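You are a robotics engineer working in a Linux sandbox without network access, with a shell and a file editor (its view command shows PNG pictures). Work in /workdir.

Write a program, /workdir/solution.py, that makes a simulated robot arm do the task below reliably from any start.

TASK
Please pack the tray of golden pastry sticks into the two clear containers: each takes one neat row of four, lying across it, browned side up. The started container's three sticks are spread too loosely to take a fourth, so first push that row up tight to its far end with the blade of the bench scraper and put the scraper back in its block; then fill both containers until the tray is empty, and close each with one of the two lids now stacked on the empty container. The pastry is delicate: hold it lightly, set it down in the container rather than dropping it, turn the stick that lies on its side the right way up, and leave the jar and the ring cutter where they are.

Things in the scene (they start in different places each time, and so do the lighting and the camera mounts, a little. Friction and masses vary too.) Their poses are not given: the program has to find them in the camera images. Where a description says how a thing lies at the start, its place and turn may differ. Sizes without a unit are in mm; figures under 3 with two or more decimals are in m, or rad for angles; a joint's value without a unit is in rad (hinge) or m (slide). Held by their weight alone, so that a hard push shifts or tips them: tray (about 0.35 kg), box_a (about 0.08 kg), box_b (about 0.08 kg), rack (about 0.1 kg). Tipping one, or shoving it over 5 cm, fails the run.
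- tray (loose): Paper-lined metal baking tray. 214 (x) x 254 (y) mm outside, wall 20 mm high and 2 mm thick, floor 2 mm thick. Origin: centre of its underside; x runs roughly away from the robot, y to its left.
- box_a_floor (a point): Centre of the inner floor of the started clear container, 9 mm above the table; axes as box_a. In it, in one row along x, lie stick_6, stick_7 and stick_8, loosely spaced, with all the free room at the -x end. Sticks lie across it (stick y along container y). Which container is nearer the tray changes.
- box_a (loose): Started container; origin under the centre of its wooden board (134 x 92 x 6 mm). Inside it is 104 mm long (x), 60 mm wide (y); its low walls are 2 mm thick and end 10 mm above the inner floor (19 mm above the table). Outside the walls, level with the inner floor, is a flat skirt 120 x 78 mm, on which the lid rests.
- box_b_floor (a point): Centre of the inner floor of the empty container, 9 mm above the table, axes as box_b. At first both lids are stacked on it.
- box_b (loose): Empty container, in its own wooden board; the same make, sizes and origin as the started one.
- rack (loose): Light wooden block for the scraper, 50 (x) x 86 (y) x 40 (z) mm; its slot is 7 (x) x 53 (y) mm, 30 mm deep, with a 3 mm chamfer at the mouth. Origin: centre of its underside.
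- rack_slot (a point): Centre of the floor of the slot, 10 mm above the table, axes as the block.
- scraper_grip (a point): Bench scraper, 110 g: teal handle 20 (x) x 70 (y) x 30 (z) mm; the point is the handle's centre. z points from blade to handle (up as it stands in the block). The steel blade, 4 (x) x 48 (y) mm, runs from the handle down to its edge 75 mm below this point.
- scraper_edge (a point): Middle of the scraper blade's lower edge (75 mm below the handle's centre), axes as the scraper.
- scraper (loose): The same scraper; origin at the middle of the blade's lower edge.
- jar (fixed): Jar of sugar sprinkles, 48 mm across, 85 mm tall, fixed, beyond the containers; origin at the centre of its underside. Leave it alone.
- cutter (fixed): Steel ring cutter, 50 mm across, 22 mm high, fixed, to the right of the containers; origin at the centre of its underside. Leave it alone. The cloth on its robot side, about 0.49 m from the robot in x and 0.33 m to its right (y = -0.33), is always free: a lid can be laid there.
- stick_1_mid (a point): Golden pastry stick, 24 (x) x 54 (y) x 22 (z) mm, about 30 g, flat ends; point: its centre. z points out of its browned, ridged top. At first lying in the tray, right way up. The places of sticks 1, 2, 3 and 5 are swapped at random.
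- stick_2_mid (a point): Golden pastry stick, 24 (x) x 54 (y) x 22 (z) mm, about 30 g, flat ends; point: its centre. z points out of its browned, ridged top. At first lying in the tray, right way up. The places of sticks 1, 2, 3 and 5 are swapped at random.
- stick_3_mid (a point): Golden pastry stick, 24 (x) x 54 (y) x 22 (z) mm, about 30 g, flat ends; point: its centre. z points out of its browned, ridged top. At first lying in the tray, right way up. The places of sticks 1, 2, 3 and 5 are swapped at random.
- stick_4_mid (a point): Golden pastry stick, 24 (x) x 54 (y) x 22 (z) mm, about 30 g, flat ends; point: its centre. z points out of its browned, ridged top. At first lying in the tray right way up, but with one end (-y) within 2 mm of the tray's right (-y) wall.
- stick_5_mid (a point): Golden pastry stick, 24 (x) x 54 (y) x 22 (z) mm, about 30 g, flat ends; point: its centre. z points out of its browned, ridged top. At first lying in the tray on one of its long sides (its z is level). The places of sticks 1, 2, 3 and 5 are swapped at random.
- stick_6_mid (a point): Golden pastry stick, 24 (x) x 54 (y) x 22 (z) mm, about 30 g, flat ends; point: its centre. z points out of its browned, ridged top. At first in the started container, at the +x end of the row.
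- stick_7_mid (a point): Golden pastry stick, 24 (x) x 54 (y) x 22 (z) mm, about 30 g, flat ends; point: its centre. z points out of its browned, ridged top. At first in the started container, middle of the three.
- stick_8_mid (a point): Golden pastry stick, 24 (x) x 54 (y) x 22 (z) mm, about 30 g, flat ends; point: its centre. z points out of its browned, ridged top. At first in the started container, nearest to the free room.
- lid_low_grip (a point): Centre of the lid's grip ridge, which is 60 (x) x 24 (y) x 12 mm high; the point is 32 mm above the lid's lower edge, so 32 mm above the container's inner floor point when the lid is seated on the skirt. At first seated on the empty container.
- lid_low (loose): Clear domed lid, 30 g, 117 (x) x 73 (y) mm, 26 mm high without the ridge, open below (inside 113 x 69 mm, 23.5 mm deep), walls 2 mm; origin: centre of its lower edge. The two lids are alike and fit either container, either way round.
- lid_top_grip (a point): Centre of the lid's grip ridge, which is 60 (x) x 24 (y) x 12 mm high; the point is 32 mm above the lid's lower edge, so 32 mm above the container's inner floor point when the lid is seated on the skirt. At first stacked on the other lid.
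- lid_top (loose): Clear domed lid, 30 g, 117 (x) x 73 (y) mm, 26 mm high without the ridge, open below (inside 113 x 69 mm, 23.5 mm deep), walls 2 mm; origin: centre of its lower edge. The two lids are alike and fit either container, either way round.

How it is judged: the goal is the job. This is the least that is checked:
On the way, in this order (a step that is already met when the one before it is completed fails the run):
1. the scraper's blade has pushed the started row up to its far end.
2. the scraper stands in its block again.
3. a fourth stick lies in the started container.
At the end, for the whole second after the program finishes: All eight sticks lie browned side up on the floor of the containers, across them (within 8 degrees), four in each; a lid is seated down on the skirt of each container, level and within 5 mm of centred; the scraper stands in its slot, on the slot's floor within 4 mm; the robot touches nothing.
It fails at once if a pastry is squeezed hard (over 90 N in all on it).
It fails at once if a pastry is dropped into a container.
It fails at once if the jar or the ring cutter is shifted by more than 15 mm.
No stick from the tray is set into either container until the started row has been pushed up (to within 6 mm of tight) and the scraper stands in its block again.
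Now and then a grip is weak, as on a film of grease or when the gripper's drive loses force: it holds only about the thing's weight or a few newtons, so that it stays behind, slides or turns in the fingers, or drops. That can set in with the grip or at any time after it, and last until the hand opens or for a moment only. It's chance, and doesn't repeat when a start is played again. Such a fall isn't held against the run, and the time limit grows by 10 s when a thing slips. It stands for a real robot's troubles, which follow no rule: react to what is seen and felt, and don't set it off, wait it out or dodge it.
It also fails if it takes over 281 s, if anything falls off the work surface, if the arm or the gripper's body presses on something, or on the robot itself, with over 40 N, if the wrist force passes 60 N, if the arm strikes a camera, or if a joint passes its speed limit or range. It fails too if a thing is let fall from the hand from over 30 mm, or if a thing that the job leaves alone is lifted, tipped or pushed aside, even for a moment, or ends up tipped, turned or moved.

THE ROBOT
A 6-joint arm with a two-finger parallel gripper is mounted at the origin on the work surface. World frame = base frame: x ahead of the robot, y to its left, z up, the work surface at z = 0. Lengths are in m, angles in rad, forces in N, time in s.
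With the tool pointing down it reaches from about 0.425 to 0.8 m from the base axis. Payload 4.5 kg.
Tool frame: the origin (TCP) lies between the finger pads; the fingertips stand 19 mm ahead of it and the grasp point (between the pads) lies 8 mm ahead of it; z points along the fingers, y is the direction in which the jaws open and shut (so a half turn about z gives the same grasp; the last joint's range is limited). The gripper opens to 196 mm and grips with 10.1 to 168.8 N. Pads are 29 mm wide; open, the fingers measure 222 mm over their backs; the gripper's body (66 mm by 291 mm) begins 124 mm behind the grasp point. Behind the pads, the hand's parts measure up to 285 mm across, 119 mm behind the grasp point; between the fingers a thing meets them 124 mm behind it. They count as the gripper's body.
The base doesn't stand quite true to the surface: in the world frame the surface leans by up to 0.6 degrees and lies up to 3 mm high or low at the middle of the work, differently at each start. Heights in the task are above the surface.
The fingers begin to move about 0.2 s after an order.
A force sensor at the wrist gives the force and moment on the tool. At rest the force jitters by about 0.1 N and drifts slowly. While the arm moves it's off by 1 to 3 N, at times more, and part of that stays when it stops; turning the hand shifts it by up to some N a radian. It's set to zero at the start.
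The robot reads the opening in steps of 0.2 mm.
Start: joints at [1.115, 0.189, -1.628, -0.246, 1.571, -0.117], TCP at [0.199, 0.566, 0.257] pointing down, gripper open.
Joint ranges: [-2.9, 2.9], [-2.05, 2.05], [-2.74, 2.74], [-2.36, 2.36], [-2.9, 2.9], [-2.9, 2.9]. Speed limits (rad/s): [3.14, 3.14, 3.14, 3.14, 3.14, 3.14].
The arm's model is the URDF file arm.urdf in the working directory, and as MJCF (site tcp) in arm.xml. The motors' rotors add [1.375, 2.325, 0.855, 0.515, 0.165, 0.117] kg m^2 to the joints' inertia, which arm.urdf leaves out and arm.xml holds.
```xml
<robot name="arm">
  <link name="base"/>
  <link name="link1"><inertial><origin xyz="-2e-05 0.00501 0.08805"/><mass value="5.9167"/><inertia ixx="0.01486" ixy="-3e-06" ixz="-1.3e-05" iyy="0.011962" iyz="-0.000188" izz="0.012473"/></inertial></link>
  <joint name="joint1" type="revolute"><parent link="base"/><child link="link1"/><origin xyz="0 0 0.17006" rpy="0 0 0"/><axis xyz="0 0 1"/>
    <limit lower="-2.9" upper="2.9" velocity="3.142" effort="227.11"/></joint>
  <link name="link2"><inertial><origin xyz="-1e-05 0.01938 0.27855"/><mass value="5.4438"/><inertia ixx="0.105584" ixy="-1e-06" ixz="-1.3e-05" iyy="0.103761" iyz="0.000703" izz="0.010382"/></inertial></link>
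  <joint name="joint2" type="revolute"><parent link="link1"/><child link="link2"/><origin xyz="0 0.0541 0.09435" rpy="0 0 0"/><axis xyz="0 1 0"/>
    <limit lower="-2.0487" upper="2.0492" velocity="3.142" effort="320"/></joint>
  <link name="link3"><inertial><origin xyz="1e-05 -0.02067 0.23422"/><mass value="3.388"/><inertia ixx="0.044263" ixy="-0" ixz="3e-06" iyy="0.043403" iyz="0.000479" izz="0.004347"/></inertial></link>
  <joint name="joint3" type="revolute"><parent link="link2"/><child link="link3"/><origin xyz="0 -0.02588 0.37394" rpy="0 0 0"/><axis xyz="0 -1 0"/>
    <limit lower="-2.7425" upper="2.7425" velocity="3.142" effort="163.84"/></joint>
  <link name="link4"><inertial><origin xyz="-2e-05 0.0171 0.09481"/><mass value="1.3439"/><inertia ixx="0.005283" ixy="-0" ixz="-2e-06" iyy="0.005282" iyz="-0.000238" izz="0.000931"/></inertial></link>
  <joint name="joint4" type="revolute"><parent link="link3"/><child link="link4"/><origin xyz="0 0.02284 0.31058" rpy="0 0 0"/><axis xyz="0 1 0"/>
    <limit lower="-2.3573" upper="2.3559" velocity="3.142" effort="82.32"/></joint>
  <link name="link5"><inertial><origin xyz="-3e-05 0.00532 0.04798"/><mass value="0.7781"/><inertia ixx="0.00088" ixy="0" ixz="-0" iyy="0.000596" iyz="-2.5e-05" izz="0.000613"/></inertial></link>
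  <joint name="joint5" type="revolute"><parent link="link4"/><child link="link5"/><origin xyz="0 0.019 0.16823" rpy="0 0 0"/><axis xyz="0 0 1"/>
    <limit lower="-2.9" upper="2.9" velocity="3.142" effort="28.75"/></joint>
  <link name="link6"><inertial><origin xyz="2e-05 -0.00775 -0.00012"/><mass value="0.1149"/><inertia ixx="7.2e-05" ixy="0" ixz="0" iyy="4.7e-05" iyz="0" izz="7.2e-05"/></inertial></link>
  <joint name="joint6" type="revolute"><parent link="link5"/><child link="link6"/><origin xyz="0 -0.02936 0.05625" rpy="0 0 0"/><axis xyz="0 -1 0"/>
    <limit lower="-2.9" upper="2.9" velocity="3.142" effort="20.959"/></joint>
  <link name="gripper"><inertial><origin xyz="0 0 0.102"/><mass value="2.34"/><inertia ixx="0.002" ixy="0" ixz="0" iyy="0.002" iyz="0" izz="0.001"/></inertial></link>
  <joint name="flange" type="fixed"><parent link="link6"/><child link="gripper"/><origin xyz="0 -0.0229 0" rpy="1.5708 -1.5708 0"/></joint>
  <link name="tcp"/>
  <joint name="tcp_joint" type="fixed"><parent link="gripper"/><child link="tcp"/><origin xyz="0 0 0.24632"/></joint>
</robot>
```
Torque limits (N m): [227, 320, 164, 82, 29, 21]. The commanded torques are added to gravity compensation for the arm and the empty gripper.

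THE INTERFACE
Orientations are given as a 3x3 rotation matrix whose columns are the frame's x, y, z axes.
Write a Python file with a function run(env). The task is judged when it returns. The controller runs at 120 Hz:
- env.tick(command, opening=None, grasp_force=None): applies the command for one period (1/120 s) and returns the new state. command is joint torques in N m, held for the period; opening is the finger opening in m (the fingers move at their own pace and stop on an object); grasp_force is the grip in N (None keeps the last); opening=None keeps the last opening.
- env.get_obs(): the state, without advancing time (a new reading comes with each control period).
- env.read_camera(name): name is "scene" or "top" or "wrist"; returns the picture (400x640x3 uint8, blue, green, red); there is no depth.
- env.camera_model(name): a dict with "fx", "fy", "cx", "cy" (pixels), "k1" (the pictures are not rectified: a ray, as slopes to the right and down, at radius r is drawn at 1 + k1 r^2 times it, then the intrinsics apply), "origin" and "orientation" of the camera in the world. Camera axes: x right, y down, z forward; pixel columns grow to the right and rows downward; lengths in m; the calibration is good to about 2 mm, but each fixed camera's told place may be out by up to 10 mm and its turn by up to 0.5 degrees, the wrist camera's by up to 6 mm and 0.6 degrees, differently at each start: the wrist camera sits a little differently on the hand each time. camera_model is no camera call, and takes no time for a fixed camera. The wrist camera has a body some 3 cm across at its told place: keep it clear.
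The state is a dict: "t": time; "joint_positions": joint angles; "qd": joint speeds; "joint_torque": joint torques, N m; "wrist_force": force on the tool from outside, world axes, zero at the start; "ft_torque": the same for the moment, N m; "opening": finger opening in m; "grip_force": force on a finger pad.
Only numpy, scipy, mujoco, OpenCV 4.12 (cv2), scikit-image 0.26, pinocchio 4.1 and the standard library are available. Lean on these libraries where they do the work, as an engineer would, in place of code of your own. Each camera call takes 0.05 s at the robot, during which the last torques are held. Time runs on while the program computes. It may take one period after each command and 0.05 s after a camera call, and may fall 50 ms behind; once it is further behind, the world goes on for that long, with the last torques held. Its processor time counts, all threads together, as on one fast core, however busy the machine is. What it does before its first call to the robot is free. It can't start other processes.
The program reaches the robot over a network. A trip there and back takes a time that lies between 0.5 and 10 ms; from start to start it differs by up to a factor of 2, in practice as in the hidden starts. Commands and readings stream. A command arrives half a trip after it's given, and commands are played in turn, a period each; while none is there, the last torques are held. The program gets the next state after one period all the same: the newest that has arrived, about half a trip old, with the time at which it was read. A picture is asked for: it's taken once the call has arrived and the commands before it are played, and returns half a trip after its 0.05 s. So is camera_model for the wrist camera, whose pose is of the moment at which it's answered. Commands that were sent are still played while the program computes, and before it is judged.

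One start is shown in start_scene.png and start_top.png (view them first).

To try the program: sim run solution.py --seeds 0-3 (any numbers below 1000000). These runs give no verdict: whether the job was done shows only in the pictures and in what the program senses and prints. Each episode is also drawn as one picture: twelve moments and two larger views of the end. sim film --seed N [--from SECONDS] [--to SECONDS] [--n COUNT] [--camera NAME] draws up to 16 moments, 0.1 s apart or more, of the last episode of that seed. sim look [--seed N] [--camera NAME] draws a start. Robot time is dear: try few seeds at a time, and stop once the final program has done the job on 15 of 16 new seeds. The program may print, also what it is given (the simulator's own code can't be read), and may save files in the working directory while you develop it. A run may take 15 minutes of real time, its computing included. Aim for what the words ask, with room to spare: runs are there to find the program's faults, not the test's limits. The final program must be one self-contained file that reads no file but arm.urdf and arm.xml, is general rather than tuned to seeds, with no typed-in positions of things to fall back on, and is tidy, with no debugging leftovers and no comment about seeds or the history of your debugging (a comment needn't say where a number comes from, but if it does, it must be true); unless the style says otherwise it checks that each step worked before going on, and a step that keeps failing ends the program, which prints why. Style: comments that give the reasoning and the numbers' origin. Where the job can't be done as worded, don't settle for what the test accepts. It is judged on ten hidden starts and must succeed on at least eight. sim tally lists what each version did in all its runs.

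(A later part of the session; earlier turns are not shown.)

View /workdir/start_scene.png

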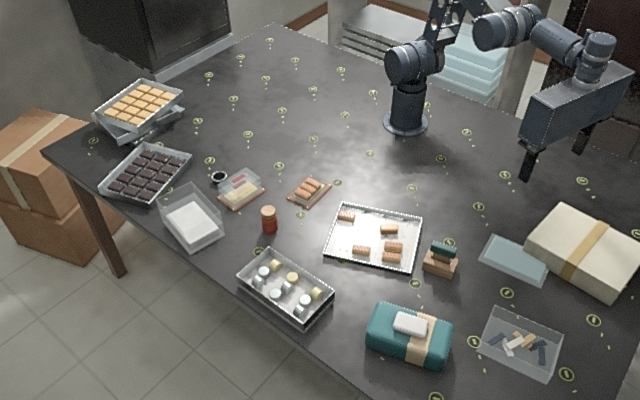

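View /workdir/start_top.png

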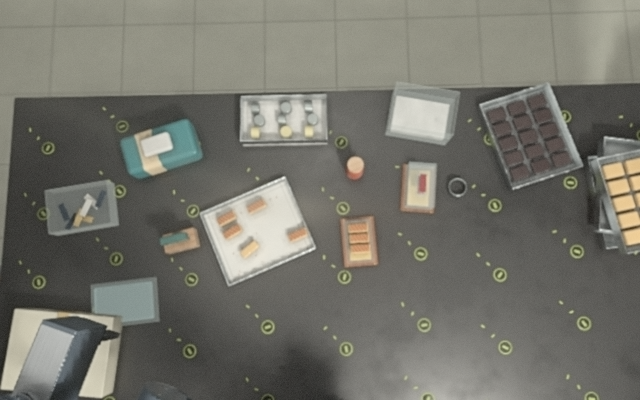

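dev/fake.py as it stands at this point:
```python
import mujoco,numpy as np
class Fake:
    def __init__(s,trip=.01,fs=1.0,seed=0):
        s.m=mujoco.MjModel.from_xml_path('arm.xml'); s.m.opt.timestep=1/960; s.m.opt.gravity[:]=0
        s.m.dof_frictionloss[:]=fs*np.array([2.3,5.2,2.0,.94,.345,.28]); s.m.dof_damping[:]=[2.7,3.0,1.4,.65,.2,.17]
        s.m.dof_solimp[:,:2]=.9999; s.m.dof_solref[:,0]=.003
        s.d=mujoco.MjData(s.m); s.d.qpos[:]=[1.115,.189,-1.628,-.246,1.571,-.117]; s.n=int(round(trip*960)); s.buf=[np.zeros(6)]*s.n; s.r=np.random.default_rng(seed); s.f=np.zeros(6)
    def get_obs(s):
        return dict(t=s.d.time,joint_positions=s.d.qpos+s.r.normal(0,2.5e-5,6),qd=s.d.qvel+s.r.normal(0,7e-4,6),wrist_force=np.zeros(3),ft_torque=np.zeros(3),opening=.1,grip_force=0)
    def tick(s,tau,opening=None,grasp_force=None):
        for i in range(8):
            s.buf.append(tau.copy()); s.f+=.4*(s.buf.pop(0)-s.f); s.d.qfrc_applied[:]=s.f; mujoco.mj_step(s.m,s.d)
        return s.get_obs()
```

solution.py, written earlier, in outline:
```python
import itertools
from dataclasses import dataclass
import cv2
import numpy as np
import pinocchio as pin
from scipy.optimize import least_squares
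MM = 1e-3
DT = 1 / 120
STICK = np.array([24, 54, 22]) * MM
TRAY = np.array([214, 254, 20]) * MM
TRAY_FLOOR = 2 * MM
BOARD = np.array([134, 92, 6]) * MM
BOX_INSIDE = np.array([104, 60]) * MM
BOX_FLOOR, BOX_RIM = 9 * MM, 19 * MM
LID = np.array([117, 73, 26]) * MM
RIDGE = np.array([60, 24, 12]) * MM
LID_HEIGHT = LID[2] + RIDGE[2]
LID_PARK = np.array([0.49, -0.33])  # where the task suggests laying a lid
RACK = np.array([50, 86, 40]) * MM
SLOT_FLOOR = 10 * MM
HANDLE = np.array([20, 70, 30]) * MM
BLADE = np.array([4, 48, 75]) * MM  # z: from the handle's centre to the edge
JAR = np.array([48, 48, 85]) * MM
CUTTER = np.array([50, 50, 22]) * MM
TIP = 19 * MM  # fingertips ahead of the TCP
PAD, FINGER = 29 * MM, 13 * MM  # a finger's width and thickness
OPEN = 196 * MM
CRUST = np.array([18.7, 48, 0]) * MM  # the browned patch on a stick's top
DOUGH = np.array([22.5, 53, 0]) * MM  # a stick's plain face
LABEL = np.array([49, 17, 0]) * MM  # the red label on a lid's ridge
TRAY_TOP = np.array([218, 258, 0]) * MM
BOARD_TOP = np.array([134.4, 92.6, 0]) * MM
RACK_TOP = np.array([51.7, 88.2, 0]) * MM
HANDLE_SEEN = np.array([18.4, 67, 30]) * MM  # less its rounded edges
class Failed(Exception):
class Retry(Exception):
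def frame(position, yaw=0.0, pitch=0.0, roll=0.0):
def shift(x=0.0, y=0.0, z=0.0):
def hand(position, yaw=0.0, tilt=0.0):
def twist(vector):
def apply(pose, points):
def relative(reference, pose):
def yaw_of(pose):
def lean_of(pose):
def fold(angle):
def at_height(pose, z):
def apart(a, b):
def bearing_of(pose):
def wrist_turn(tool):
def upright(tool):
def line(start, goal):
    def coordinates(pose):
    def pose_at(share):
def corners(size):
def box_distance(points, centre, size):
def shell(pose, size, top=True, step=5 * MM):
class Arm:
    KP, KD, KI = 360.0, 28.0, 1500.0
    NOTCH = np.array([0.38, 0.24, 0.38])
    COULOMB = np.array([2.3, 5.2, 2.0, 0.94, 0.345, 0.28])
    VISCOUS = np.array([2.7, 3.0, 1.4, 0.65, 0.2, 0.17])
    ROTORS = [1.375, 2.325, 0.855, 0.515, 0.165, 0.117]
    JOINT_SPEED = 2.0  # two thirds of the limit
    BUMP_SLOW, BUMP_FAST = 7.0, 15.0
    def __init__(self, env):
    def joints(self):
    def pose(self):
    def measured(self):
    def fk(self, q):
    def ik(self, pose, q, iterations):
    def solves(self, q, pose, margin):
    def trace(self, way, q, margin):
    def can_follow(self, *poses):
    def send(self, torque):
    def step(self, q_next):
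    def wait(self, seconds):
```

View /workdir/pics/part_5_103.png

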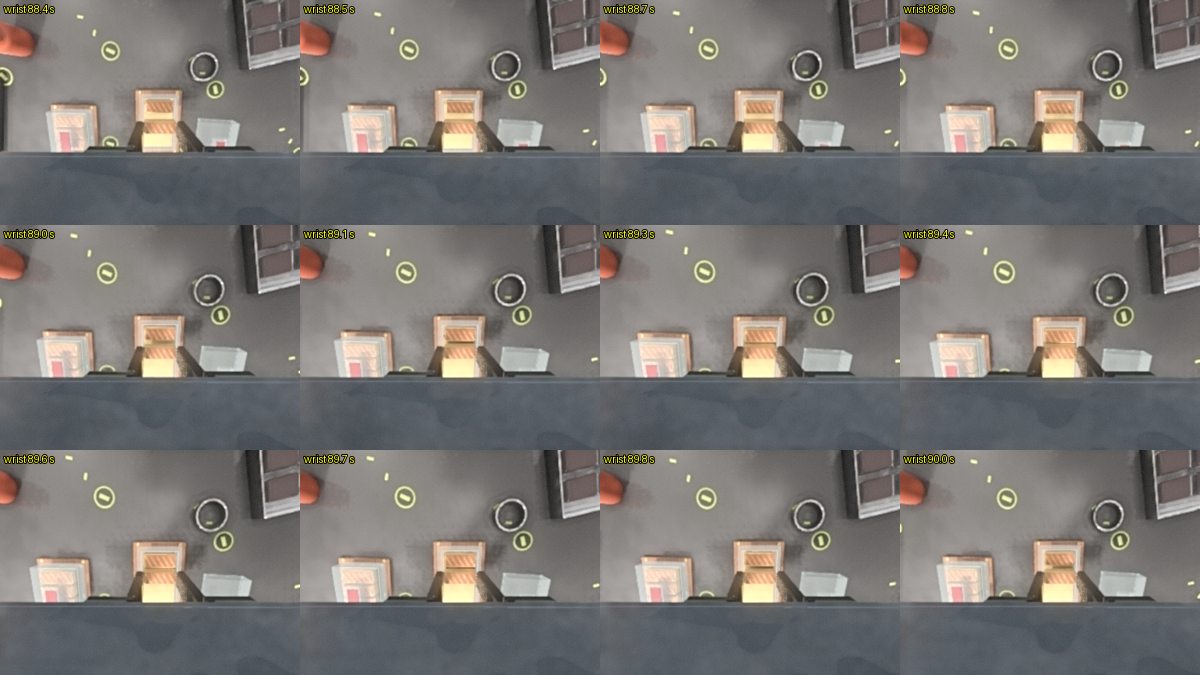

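```bash
cd /workdir && cat dev/wrap.py; cat dev/trace.py; ls -t data/r_* | head
```

```text
import sys,pickle,glob,traceback,time,importlib; sys.path.insert(0,'/workdir')
import numpy as np, solution as S
importlib.reload(S)
def run(env):
    R=dict(views=[],fits=[],log=[],ev=[]); P=[]
    vi=S.View.__init__
    def init(s,image,lens,camera,tool=None,opening=None):
        vi(s,image,lens,camera,tool,opening); s.n=len(R['views']); R['views'].append((image,lens,camera,tool,opening,env.get_obs()['t']))
    S.View.__init__=init
    f0=S.fit
    def fit(views,ch,pose,size,*a,**k):
        p,q=f0(views,ch,pose,size,*a,**k); R['fits'].append(([v.n for v in views],ch,pose,p,size,q)); return p,q
    S.fit=fit
    s0=S.Arm.send
    def send(s,t):
        s0(s,t); o=s.obs; R['log'].append((o['t'],o['opening'],o['grip_force'],*o['wrist_force'],*o['joint_positions'],*s.q,s.opening,s.held_width or 0))
    S.Arm.send=send
    t0=S.Packer.lower
    def td(s,*a,**k):
        h=t0(s,*a,**k); R['ev'].append('%.1f touch %.1f'%(s.arm.obs['t'],h*1000)); return h
    S.Packer.lower=td
    g0=S.Arm.grip
    def g(s,w,f):
        g0(s,w,f); R['ev'].append('%.1f grip %.1f %.1fN'%(s.obs['t'],s.obs['opening']*1000,s.obs['grip_force']))
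    S.Arm.grip=g
    c0=S.Packer.creep
    def cr(s,*a):
        c=c0(s,*a); R['ev'].append('creep %.1f'%(c*1000)); return c
    S.Packer.creep=cr
    d0=S.Packer.slide
    def hd(s):
        c=d0(s); R['ev'].append('slide %.0f'%(c*1000)); return c
    S.Packer.slide=hd
    n0=S.Packer.note; R['states']=[]
    def note(s,*a):
        import copy; R['states'].append(copy.deepcopy(({k:v for k,v in s.__dict__.items() if k not in('env','arm')},s.arm.base,s.arm.lost_at))); n0(s,*a)
    S.Packer.note=note
    try: S.run(env)
    except BaseException: print(traceback.format_exc()[-600:])
    L=np.array(R['log']); h=L[:,-1]>0; weak=h&(L[:,2]<10)
    if weak.any(): print('WEAK at',[round(float(t),2) for t in L[1:,0][weak[1:]!=weak[:-1]]],'min',L[weak,2].min())
    Q={}
    for f in R['fits']:
        if len(f[0])==1 and f[5]>.3: Q.setdefault('%.0f'%(f[4][0]*1000),[]).append(f[5])
    print('minq',{k:round(float(min(v)),2) for k,v in Q.items()})
    print(' | '.join(R['ev']))
    n='data/r_%d_%d.pkl'%(time.time()%100000,int(R['views'][0][0].sum())%1000); print(n)
    import cv2; R['views']=[(cv2.imencode('.png',v[0][:285])[1],*v[1:]) for v in R['views']]; R['log']=np.array(R['log']); pickle.dump(R,open(n,'wb'))
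import sys,pickle; sys.path[:0]=['/workdir','/workdir/dev']
from solution import *; from fake import Fake
np.set_printoptions(precision=1,suppress=True,linewidth=200)
R=pickle.load(open(sys.argv[1],'rb')); L=R['log']; a=Arm(Fake())
for l in L[(L[:,0]>float(sys.argv[2]))&(L[:,0]<float(sys.argv[3]))][::int(sys.argv[4])]:
    print('%.2f'%l[0],a.fk(l[6:12])[:3,3]*1000,(a.fk(l[6:12])-a.fk(l[12:18]))[:3,3]*1000,'F',l[3:6],'op %.1f %.1fN'%(l[1]*1000,l[2]))
data/r_27514_32.pkl
data/r_27507_726.pkl
data/r_27507_355.pkl
data/r_27505_82.pkl
data/r_27232_201.pkl
data/r_27112_791.pkl
data/r_27062_201.pkl
data/r_26961_201.pkl
data/r_26840_201.pkl
data/r_26836_603.pkl
```

```bash
cd /workdir && cat > dev/bias.py <<'E'
import sys,pickle,glob; sys.path[:0]=['/workdir','/workdir/dev']
from solution import *; from fake import Fake
np.set_printoptions(precision=1,suppress=True,linewidth=200)
a=Arm(Fake())
for f in ['data/r_27514_32.pkl','data/r_27507_726.pkl','data/r_27507_355.pkl','data/r_27505_82.pkl']:
    L=pickle.load(open(f,'rb'))['log']
    P=np.array([a.fk(l[12:18])[:3,3] for l in L]); V=np.linalg.norm(np.diff(P,axis=0,prepend=P[:1]),axis=1)*120
    A=np.gradient(np.gradient(P,axis=0),axis=0)*120*120
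    F=np.zeros((len(L),3)); x=np.zeros(3)
    for i,l in enumerate(L): x=x+0.3*(l[3:6]-x); F[i]=x
    # segments
    mv=V>2e-4; idx=np.flatnonzero(np.diff(mv.astype(int)))
    out=[]
    for i,j in zip(idx[:-1],idx[1:]):
        if mv[i+1] and j-i>20:
            d=np.linalg.norm(P[j]-P[i]); sp=d/((j-i)/120)
            dev=np.linalg.norm(F[i:j]-F[i],axis=1)
            out.append((dev.max(),L[i,0],d*1000,sp,dev.argmax()/120,F[i],F[i+dev.argmax()]))
    print(f)
    for o in sorted([o for o in out if o[3]<0.05],key=lambda o:-o[0])[:6]: print(' slow %.1f t=%.1f d=%.0f v=%.3f at %.2f'%o[:5],o[5],o[6])
    for o in sorted([o for o in out if o[3]>=0.05],key=lambda o:-o[0])[:3]: print(' fast %.1f t=%.1f d=%.0f v=%.3f at %.2f'%o[:5],o[5],o[6])
E
python3 dev/bias.py
```

```text
data/r_27514_32.pkl
 slow 5.1 t=156.1 d=2 v=0.010 at 0.25 [ 1.1 -0.3 -0.4] [0.4 0.7 4.5]
 slow 4.9 t=65.1 d=14 v=0.014 at 0.99 [ 0.9 -0.3  0.1] [-0.7  0.7  4.5]
 slow 4.6 t=165.0 d=13 v=0.014 at 0.96 [ 0.8 -0.5 -0.5] [-0.4  0.4  3.9]
 slow 4.5 t=54.6 d=15 v=0.014 at 1.05 [ 0.8 -0.4 -0.1] [-0.6 -0.4  4.2]
 slow 4.5 t=118.3 d=12 v=0.013 at 0.88 [ 1.1 -1.  -0.6] [-0.8 -1.3  3.5]
 slow 4.3 t=140.2 d=30 v=0.041 at 0.20 [ 1.4 -1.6 -3.6] [ 2.  -1.1  0.6]
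 fast 8.2 t=5.8 d=120 v=0.189 at 0.49 [ 0.4 -0.7 -0.3] [-1.3  7.2 -1.9]
 fast 7.2 t=10.7 d=100 v=0.158 at 0.53 [ 1.3 -2.  -0.5] [ 1.3  5.1 -0. ]
 fast 6.6 t=63.3 d=127 v=0.081 at 0.84 [ 0.6 -0.1  0. ] [ 0.6 -6.8 -0.3]
data/r_27507_726.pkl
 slow 6.4 t=67.0 d=17 v=0.014 at 1.23 [ 0.5 -0.8 -0.4] [-0.7  0.5  5.8]
 slow 5.7 t=47.2 d=3 v=0.010 at 0.30 [ 0.3 -1.4 -0.7] [-1.4  0.   4.5]
 slow 5.5 t=24.4 d=12 v=0.013 at 0.91 [-0.4 -0.1 -1.1] [-2.   0.9  4.2]
 slow 5.2 t=102.3 d=12 v=0.013 at 0.88 [-0.7 -2.  -0.2] [-2.4 -2.6  4.6]
 slow 4.9 t=141.7 d=3 v=0.010 at 0.30 [ 0.  -0.7 -0.2] [-1.4  0.7  4.3]
 slow 4.7 t=129.0 d=11 v=0.013 at 0.84 [-1.1 -1.9  0.5] [-2.  -1.6  5.1]
 fast 7.5 t=5.8 d=120 v=0.189 at 0.51 [-0.5 -0.2  0.2] [-0.8  7.2 -0.8]
 fast 7.0 t=10.7 d=100 v=0.156 at 0.16 [-0.8 -2.  -0.3] [-0.1 -8.7 -2.4]
 fast 6.3 t=152.9 d=97 v=0.169 at 0.18 [ 0.  -0.8  0.4] [ 6.1  0.1 -1.1]
data/r_27507_355.pkl
 slow 5.8 t=78.9 d=3 v=0.010 at 0.31 [ 0.3  0.9 -0.6] [-1.1  2.3  4.9]
 slow 5.5 t=116.7 d=12 v=0.013 at 0.90 [ 1.1  1.4 -0.4] [-0.7  1.6  4.7]
 slow 5.3 t=97.8 d=12 v=0.013 at 0.88 [ 1.6  1.3 -0.1] [-0.4  1.4  4.8]
 slow 4.9 t=47.9 d=4 v=0.011 at 0.33 [ 0.5  1.4 -0.6] [-1.2  2.1  3.9]
 slow 4.5 t=68.3 d=14 v=0.014 at 1.03 [0.1 1.  0. ] [-1.   2.5  4.1]
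 slow 4.4 t=24.6 d=13 v=0.013 at 0.94 [ 0.5  0.2 -1.4] [-0.4  0.5  2.8]
 fast 7.3 t=10.6 d=100 v=0.152 at 0.53 [1.3 1.1 0.5] [0.8 8.4 1.3]
 fast 7.0 t=5.9 d=120 v=0.189 at 0.16 [ 0.3  0.3 -0.3] [ 0.9 -6.7 -0.4]
 fast 6.7 t=61.4 d=214 v=0.252 at 0.28 [ 0.3  1.2 -0.3] [ 6.4 -1.   1.2]
data/r_27505_82.pkl
 slow 6.4 t=143.1 d=17 v=0.013 at 1.23 [-0.1 -1.  -0.2] [-1.5  0.1  5.8]
 slow 4.6 t=67.7 d=14 v=0.014 at 1.03 [-0.4 -0.9 -0.5] [-1.8  0.   3.8]
 slow 4.4 t=109.1 d=3 v=0.010 at 0.28 [ 0.  -1.3 -0.7] [-1.7 -0.8  3.3]
 slow 4.3 t=133.3 d=3 v=0.010 at 0.28 [-0.5 -1.  -0.6] [-1.8 -0.5  3.5]
 slow 4.1 t=122.6 d=11 v=0.013 at 0.88 [-1.3 -0.6 -0.3] [-1.7 -0.4  3.8]
 slow 4.0 t=117.2 d=30 v=0.041 at 0.20 [-0.8 -1.1 -3.1] [ 0.5 -1.   0.7]
 fast 7.9 t=6.0 d=120 v=0.189 at 0.16 [0.1 0.1 0.2] [-0.3 -7.7 -0.3]
 fast 6.5 t=10.7 d=100 v=0.152 at 0.54 [-1.  -1.1 -0.4] [-2.1  5.4 -0.1]
 fast 6.5 t=54.3 d=177 v=0.166 at 0.53 [ 0.1 -0.9 -0. ] [ 6.2 -2.4 -1.3]
```

```bash
cd /workdir && sim film --seed 103 --from 89.3 --to 89.5 --n 2 --camera wrist; python3 -c "
import cv2,glob,os
f=max(glob.glob('pics/part_*_103.png'),key=os.path.getmtime); im=cv2.imread(f); print(f,im.shape)"
```

```text
picture: /workdir/pics/part_6_103.png
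pics/part_6_103.png (450, 1200, 3)
```

```bash
cd /workdir && python3 -c "
import cv2
im=cv2.imread('pics/part_6_103.png'); print(im.shape)
import numpy as np
cv2.imwrite('m.png',im)"; sim run dev/wrap.py --seeds 103
```

View /workdir/pics/part_6_103.png

```text
(450, 1200, 3)
seed 103: ran (179.59 s, 4.11 s of it while the program computed)
  peaks (forces smoothed over 0.04 s; joint_speed as a share of its limit): {'wrist_N': 6.69, 'joint_speed': 0.64}
  printed:
     11.5 s  calibrated to 0.23 mm
     38.9 s  the row is -0.0 mm from tight, the scraper stands in its block
     43.0 s  filling: it slipped out of the fingers
     58.1 s  a stick is packed, 4 in the row
     64.8 s  closing the started container: the grip is weak
     79.3 s  a lid is seated, 0.2 mm off centre
    100.4 s  a stick is packed, 1 in the row
    112.1 s  a stick is packed, 2 in the row
    121.0 s  a stick with its crust up is laid afresh
    132.2 s  a stick is packed, 3 in the row
    141.9 s  a stick with its dough up is laid afresh
    154.7 s  a stick with its dough up is laid afresh
    166.8 s  a stick is packed, 4 in the row
    177.7 s  a lid is seated, 0.6 mm off centre
    177.7 s  done
    WEAK at [42.64, 42.81, 62.41, 64.0] min 0.0
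    minq {'218': 1.0, '19': 0.82, '22': 0.89, '134': 0.94, '52': 0.78, '18': 0.92, '49': 0.94}
    19.2 grip 19.7 45.0N | slide 0 | slide 0 | 25.4 touch -0.2 | slide 0 | 34.7 touch -0.1 | 42.6 grip 54.0 12.0N | 51.5 grip 54.0 12.0N | creep -0.3 | 55.9 touch -0.1 | 62.3 grip 23.9 20.0N | 72.4 grip 23.9 20.0N | creep -0.2 | 76.4 touch 0.1 | 83.7 grip 23.9 20.0N | 87.2 touch -0.1 | 93.4 grip 54.0 12.0N | creep -0.1 | 98.2 touch -1.8 | 104.6 grip 54.0 12.0N | creep 0.1 | 109.9 touch -0.2 | 116.8 grip 23.9 12.0N | 120.1 touch -0.0 | 124.9 grip 54.0 12.0N | creep 0.2 | 130.0 touch -0.1 | 137.8 grip 54.0 12.0N | 141.1 touch -0.0 | 148.4 grip 54.0 12.0N | 153.8 touch 0.3 | 159.5 grip 54.0 12.0N | creep 0.1 | 164.6 touch -0.1 | 171.0 grip 23.9 20.0N | creep 0.5 | 174.8 touch 0.7
    data/r_28206_265.pkl
seed 103 drawn, picture: /workdir/pics/film_24_103.png
1 run
```

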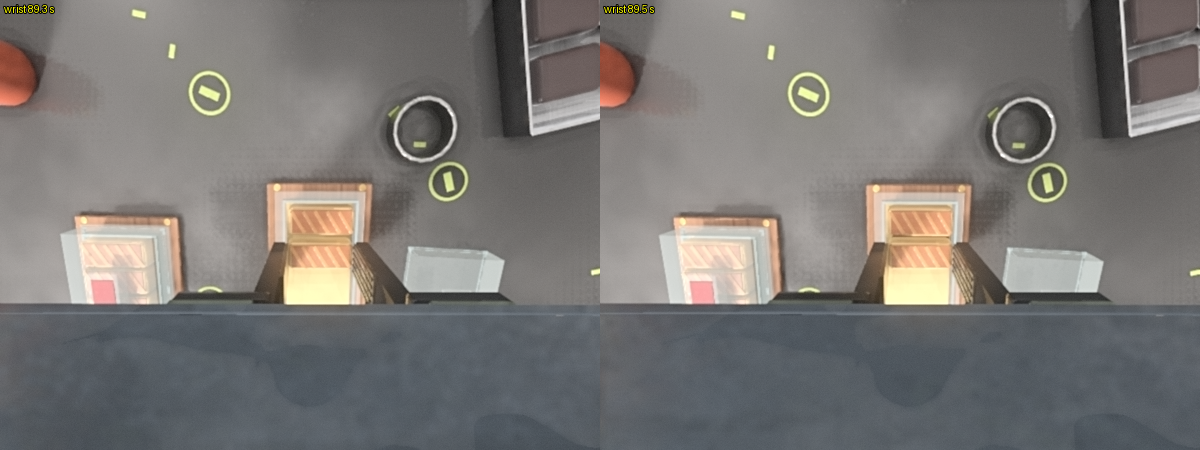

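```bash
cd /workdir && python3 dev/trace.py data/r_28206_265.pkl 106.6 110.2 6; sed -i "s#for f in \[.*\]:#for f in sys.argv[1:]:#" dev/bias.py; python3 dev/bias.py data/r_28206_265.pkl
```

```text
106.61 [ 542.5 -171.8   89.2] [-0.1  3.7 -0. ] F [-2.3 -3.3 -0.8] op 54.0 12.0N
106.66 [ 542.6 -195.6   89.2] [0.  3.5 0.1] F [-2.3 -4.2 -0.2] op 54.0 12.0N
106.71 [ 542.5 -217.5   89.2] [0.  3.2 0.1] F [-1.1 -1.1 -3. ] op 54.0 12.0N
106.76 [ 542.5 -237.2   89.1] [0.  2.8 0. ] F [-1.5 -1.7 -1.9] op 54.0 12.0N
106.81 [ 542.5 -254.6   89.1] [0.1 2.5 0. ] F [-1.  -2.9 -2.1] op 54.0 12.0N
106.86 [ 542.4 -269.6   89.1] [0.  2.1 0. ] F [-0.7 -2.7 -1. ] op 54.0 12.0N
106.91 [ 542.4 -282.    89. ] [-0.   1.8 -0.1] F [-0.6 -3.9 -1.2] op 54.0 12.0N
106.96 [ 542.4 -291.9   89.1] [0.  1.3 0. ] F [ 0.2 -3.2 -1.6] op 54.0 12.0N
107.01 [ 542.3 -299.4   89.1] [-0.  1. -0.] F [-1.1 -1.8 -1. ] op 54.0 12.0N
107.06 [ 542.3 -304.6   89.1] [0.  0.6 0. ] F [-2.  -3.  -0.6] op 54.0 12.0N
107.11 [ 542.3 -307.8   89.1] [ 0.   0.4 -0. ] F [-0.2 -2.1 -1.5] op 54.0 12.0N
107.16 [ 542.3 -309.3   89.1] [-0.   0.3 -0. ] F [-0.3 -0.8 -1.1] op 54.0 12.0N
107.21 [ 542.3 -309.8   89.1] [-0.   0.2  0. ] F [-0.6 -0.9 -0.9] op 54.0 12.0N
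107.26 [ 542.3 -309.8   89.1] [0.  0.2 0. ] F [-0.8 -0.8 -1.2] op 54.0 12.0N
107.31 [ 542.3 -309.8   89.1] [0.  0.2 0. ] F [-0.7 -0.6 -1.2] op 54.0 12.0N
107.36 [ 542.3 -309.8   89.1] [-0.   0.2 -0. ] F [-0.7 -0.6 -1. ] op 54.0 12.0N
107.47 [ 542.3 -309.8   89.1] [0.  0.2 0. ] F [-0.8 -0.5 -1. ] op 54.0 12.0N
107.52 [ 542.3 -309.8   88.9] [0.  0.2 0.3] F [-1.  -0.4  0.1] op 54.0 12.0N
107.57 [ 542.4 -309.9   87.4] [0.1 0.1 0.7] F [ 0.1 -0.8  1.3] op 54.0 12.0N
107.62 [ 542.4 -309.9   83.9] [0.1 0.1 0.9] F [ 0.2 -1.2  0.7] op 54.0 12.0N
107.67 [ 542.3 -309.8   79.1] [0.  0.2 0.8] F [ 0.1 -1.5 -0.6] op 54.0 12.0N
107.72 [ 542.4 -309.8   74. ] [0.1 0.2 0.7] F [-0.1 -0.7 -1.1] op 54.0 12.0N
107.77 [ 542.4 -309.8   69.6] [0.1 0.2 0.4] F [-0.3 -0.3 -2.4] op 54.0 12.0N
107.82 [ 542.4 -309.8   66.7] [0.1 0.2 0. ] F [-0.  -0.  -2.9] op 54.0 12.0N
107.87 [ 542.4 -309.9   65.7] [ 0.   0.1 -0.1] F [-0.5 -0.  -1.9] op 54.0 12.0N
107.92 [ 542.4 -309.9   65.7] [ 0.1  0.1 -0.1] F [-0.1 -0.5 -0.1] op 54.0 12.0N
107.97 [ 542.4 -309.9   65.8] [0.1 0.1 0.1] F [-0.1 -0.3 -0.2] op 54.0 12.0N
108.02 [ 542.4 -310.    65.4] [0.1 0.  0.3] F [-0.4 -0.7  0. ] op 54.0 12.0N
108.07 [ 542.3 -309.9   64.4] [0.  0.1 0.3] F [-0.3 -0.3 -0.4] op 54.0 12.0N
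108.12 [ 542.3 -309.9   63. ] [0.  0.1 0.4] F [-0.4 -0.4 -0.2] op 54.0 12.0N
108.17 [ 542.4 -309.9   61.1] [0.  0.1 0.4] F [-0.1 -0.1  0.2] op 54.0 12.0N
108.22 [ 542.4 -309.9   58.7] [0.  0.  0.5] F [-0.2 -0.  -0.4] op 54.0 12.0N
108.27 [ 542.3 -309.9   56.1] [-0.   0.1  0.4] F [-0.5  0.2 -0.4] op 54.0 12.0N
108.32 [ 542.4 -309.9   53.3] [0.  0.1 0.5] F [-0.5 -0.6 -0.4] op 54.0 12.0N
108.37 [ 542.4 -309.9   50.5] [0.  0.  0.4] F [-0.2 -0.7 -0.3] op 54.0 12.0N
108.42 [ 542.4 -309.9   47.8] [0.  0.  0.4] F [ 0.  -1.3 -0.4] op 54.0 12.0N
108.47 [ 542.4 -310.    45.5] [ 0.  -0.   0.3] F [-0.5 -0.1 -0.6] op 54.0 12.0N
108.52 [ 542.4 -310.    43.6] [-0.   0.   0.2] F [-0.7 -0.4  0.1] op 54.0 12.0N
108.57 [ 542.4 -310.    42.2] [-0.   0.   0.1] F [-0.3 -0.1 -0.9] op 54.0 12.0N
108.62 [ 542.4 -310.    41.3] [-0.  0.  0.] F [-0.7 -0.4 -0.9] op 54.0 12.0N
108.67 [ 542.5 -310.    40.9] [ 0.  -0.   0.1] F [-0.5 -0.3 -0.6] op 54.0 12.0N
108.72 [ 542.5 -310.    40.9] [ 0.  -0.   0.1] F [-0.3 -0.3 -0.1] op 54.0 12.0N
108.77 [ 542.5 -310.    40.9] [-0.  -0.   0.1] F [-0.6 -0.3 -0.4] op 54.0 12.0N
108.82 [ 542.6 -310.1   40.9] [-0.3 -0.1  0.1] F [-0.5 -0.2 -0.4] op 54.0 12.0N
108.87 [ 543.  -310.4   40.8] [-0.7 -0.5 -0. ] F [-0.8 -0.4 -0.7] op 54.0 12.0N
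108.92 [ 543.7 -310.6   40.7] [-0.9 -0.8 -0.1] F [-0.4 -1.1 -0.8] op 54.0 12.0N
108.97 [ 544.7 -310.6   40.7] [-0.7 -0.8 -0.1] F [-0.1 -0.3 -0.7] op 54.0 12.0N
109.02 [ 545.2 -310.5   40.7] [-0.5 -0.7 -0.1] F [-0.   0.2 -1. ] op 54.0 12.0N
109.07 [ 545.3 -310.3   40.8] [-0.4 -0.5 -0. ] F [-0.6  0.1 -1.1] op 54.0 12.0N
109.12 [ 545.3 -310.3   40.8] [-0.4 -0.5 -0. ] F [-0.5 -0.3 -0.9] op 54.0 12.0N
109.17 [ 545.4 -310.2   40.8] [-0.3 -0.4  0. ] F [-0.6 -0.1 -0.8] op 54.0 12.0N
109.22 [ 545.4 -310.1   40.8] [-0.3 -0.4  0. ] F [-0.3 -0.4 -0.9] op 54.0 12.0N
109.27 [ 545.5 -310.1   40.7] [-0.2 -0.3  0.2] F [-0.6 -0.4 -0.9] op 54.0 12.0N
109.32 [ 545.6 -310.1   40.3] [-0.1 -0.3  0.2] F [-0.2 -0.6 -0.9] op 54.0 12.0N
109.37 [ 545.6 -310.1   39.5] [-0.1 -0.3  0.2] F [-1.1 -0.7 -0.8] op 54.0 12.0N
109.42 [ 545.6 -310.1   38.7] [-0.1 -0.3  0.1] F [-0.8 -0.1 -0.6] op 54.0 12.0N
109.47 [ 545.5 -310.1   37.9] [-0.2 -0.3  0.1] F [-0.8 -0.5 -0.8] op 54.0 12.0N
109.52 [ 545.8 -310.2   37.7] [ 0.2 -0.1  0.1] F [-1.8 -0.7 -1.5] op 54.0 12.0N
109.57 [ 545.8 -310.2   37.7] [ 0.2 -0.1  0.1] F [-0.4 -0.7 -0.5] op 54.0 12.0N
109.62 [ 545.7 -310.2   37.7] [ 0.1 -0.1  0. ] F [-0.4 -0.8  0. ] op 54.0 12.0N
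109.67 [ 545.8 -310.2   37.7] [ 0.2 -0.1  0.1] F [-0.7 -0.9  0.2] op 54.0 12.0N
109.72 [ 545.8 -310.2   37.7] [ 0.2 -0.1  0. ] F [-0.6 -1.2  0.7] op 54.0 12.0N
109.77 [ 545.7 -310.2   37.7] [ 0.1 -0.1 -0.1] F [-0.6 -1.  -0.3] op 54.0 12.0N
109.82 [ 545.5 -310.    37.7] [-0.1  0.1 -0.2] F [-0.9 -0.8 -0.6] op 54.0 12.0N
109.87 [ 545.6 -310.    37.8] [-0.   0.1 -0.1] F [-0.7 -1.   1.1] op 54.0 12.0N
109.92 [ 545.5 -310.    37.7] [-0.1  0.1 -0.2] F [-0.6 -0.9  1.2] op 54.0 12.0N
109.97 [ 545.5 -310.    37.7] [-0.1  0.1 -0.2] F [-0.7 -1.   1.2] op 54.0 12.0N
110.02 [ 545.5 -310.    37.7] [-0.1  0.1 -0.2] F [-0.6 -1.   1.2] op 54.0 12.0N
110.07 [ 545.5 -310.    37.7] [-0.1  0.1 -0.2] F [-0.6 -0.9  1.2] op 54.0 12.0N
110.12 [ 545.5 -310.    37.7] [-0.1  0.1 -0.3] F [-0.9 -0.9 -0.2] op 54.8 0.0N
110.17 [ 545.5 -310.    37.7] [-0.1  0.1 -0.2] F [-0.7 -0.9  0.2] op 59.2 0.0N
data/r_28206_265.pkl
 slow 6.8 t=118.8 d=12 v=0.013 at 0.89 [ 0.2  0.1 -0.9] [-2.4 -0.7  5.4]
 slow 6.1 t=75.0 d=14 v=0.014 at 1.02 [-0.5 -0.3 -0.7] [-2.7  0.5  4.9]
 slow 6.0 t=139.8 d=12 v=0.013 at 0.89 [-0.9 -0.6 -0.6] [-3.1 -0.7  4.9]
 slow 5.3 t=163.9 d=3 v=0.010 at 0.29 [-0.8 -0.6 -0.9] [-1.9  0.8  4.1]
 slow 5.3 t=55.2 d=3 v=0.010 at 0.29 [-0.2 -0.5 -1. ] [-2.4  0.3  3.8]
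 slow 4.7 t=173.4 d=13 v=0.014 at 0.97 [-0.5 -0.5 -0.8] [-2.1  0.6  3.5]
 fast 7.6 t=6.0 d=120 v=0.189 at 0.17 [ 0.   0.3 -0.2] [ 0.1 -7.3  0.5]
 fast 6.4 t=68.2 d=177 v=0.229 at 0.61 [-0.3 -0.5 -0.3] [-0.  -6.9 -0.5]
 fast 6.0 t=10.6 d=100 v=0.152 at 0.20 [-1.3 -0.  -0.2] [-1.8 -5.8 -1.8]
```

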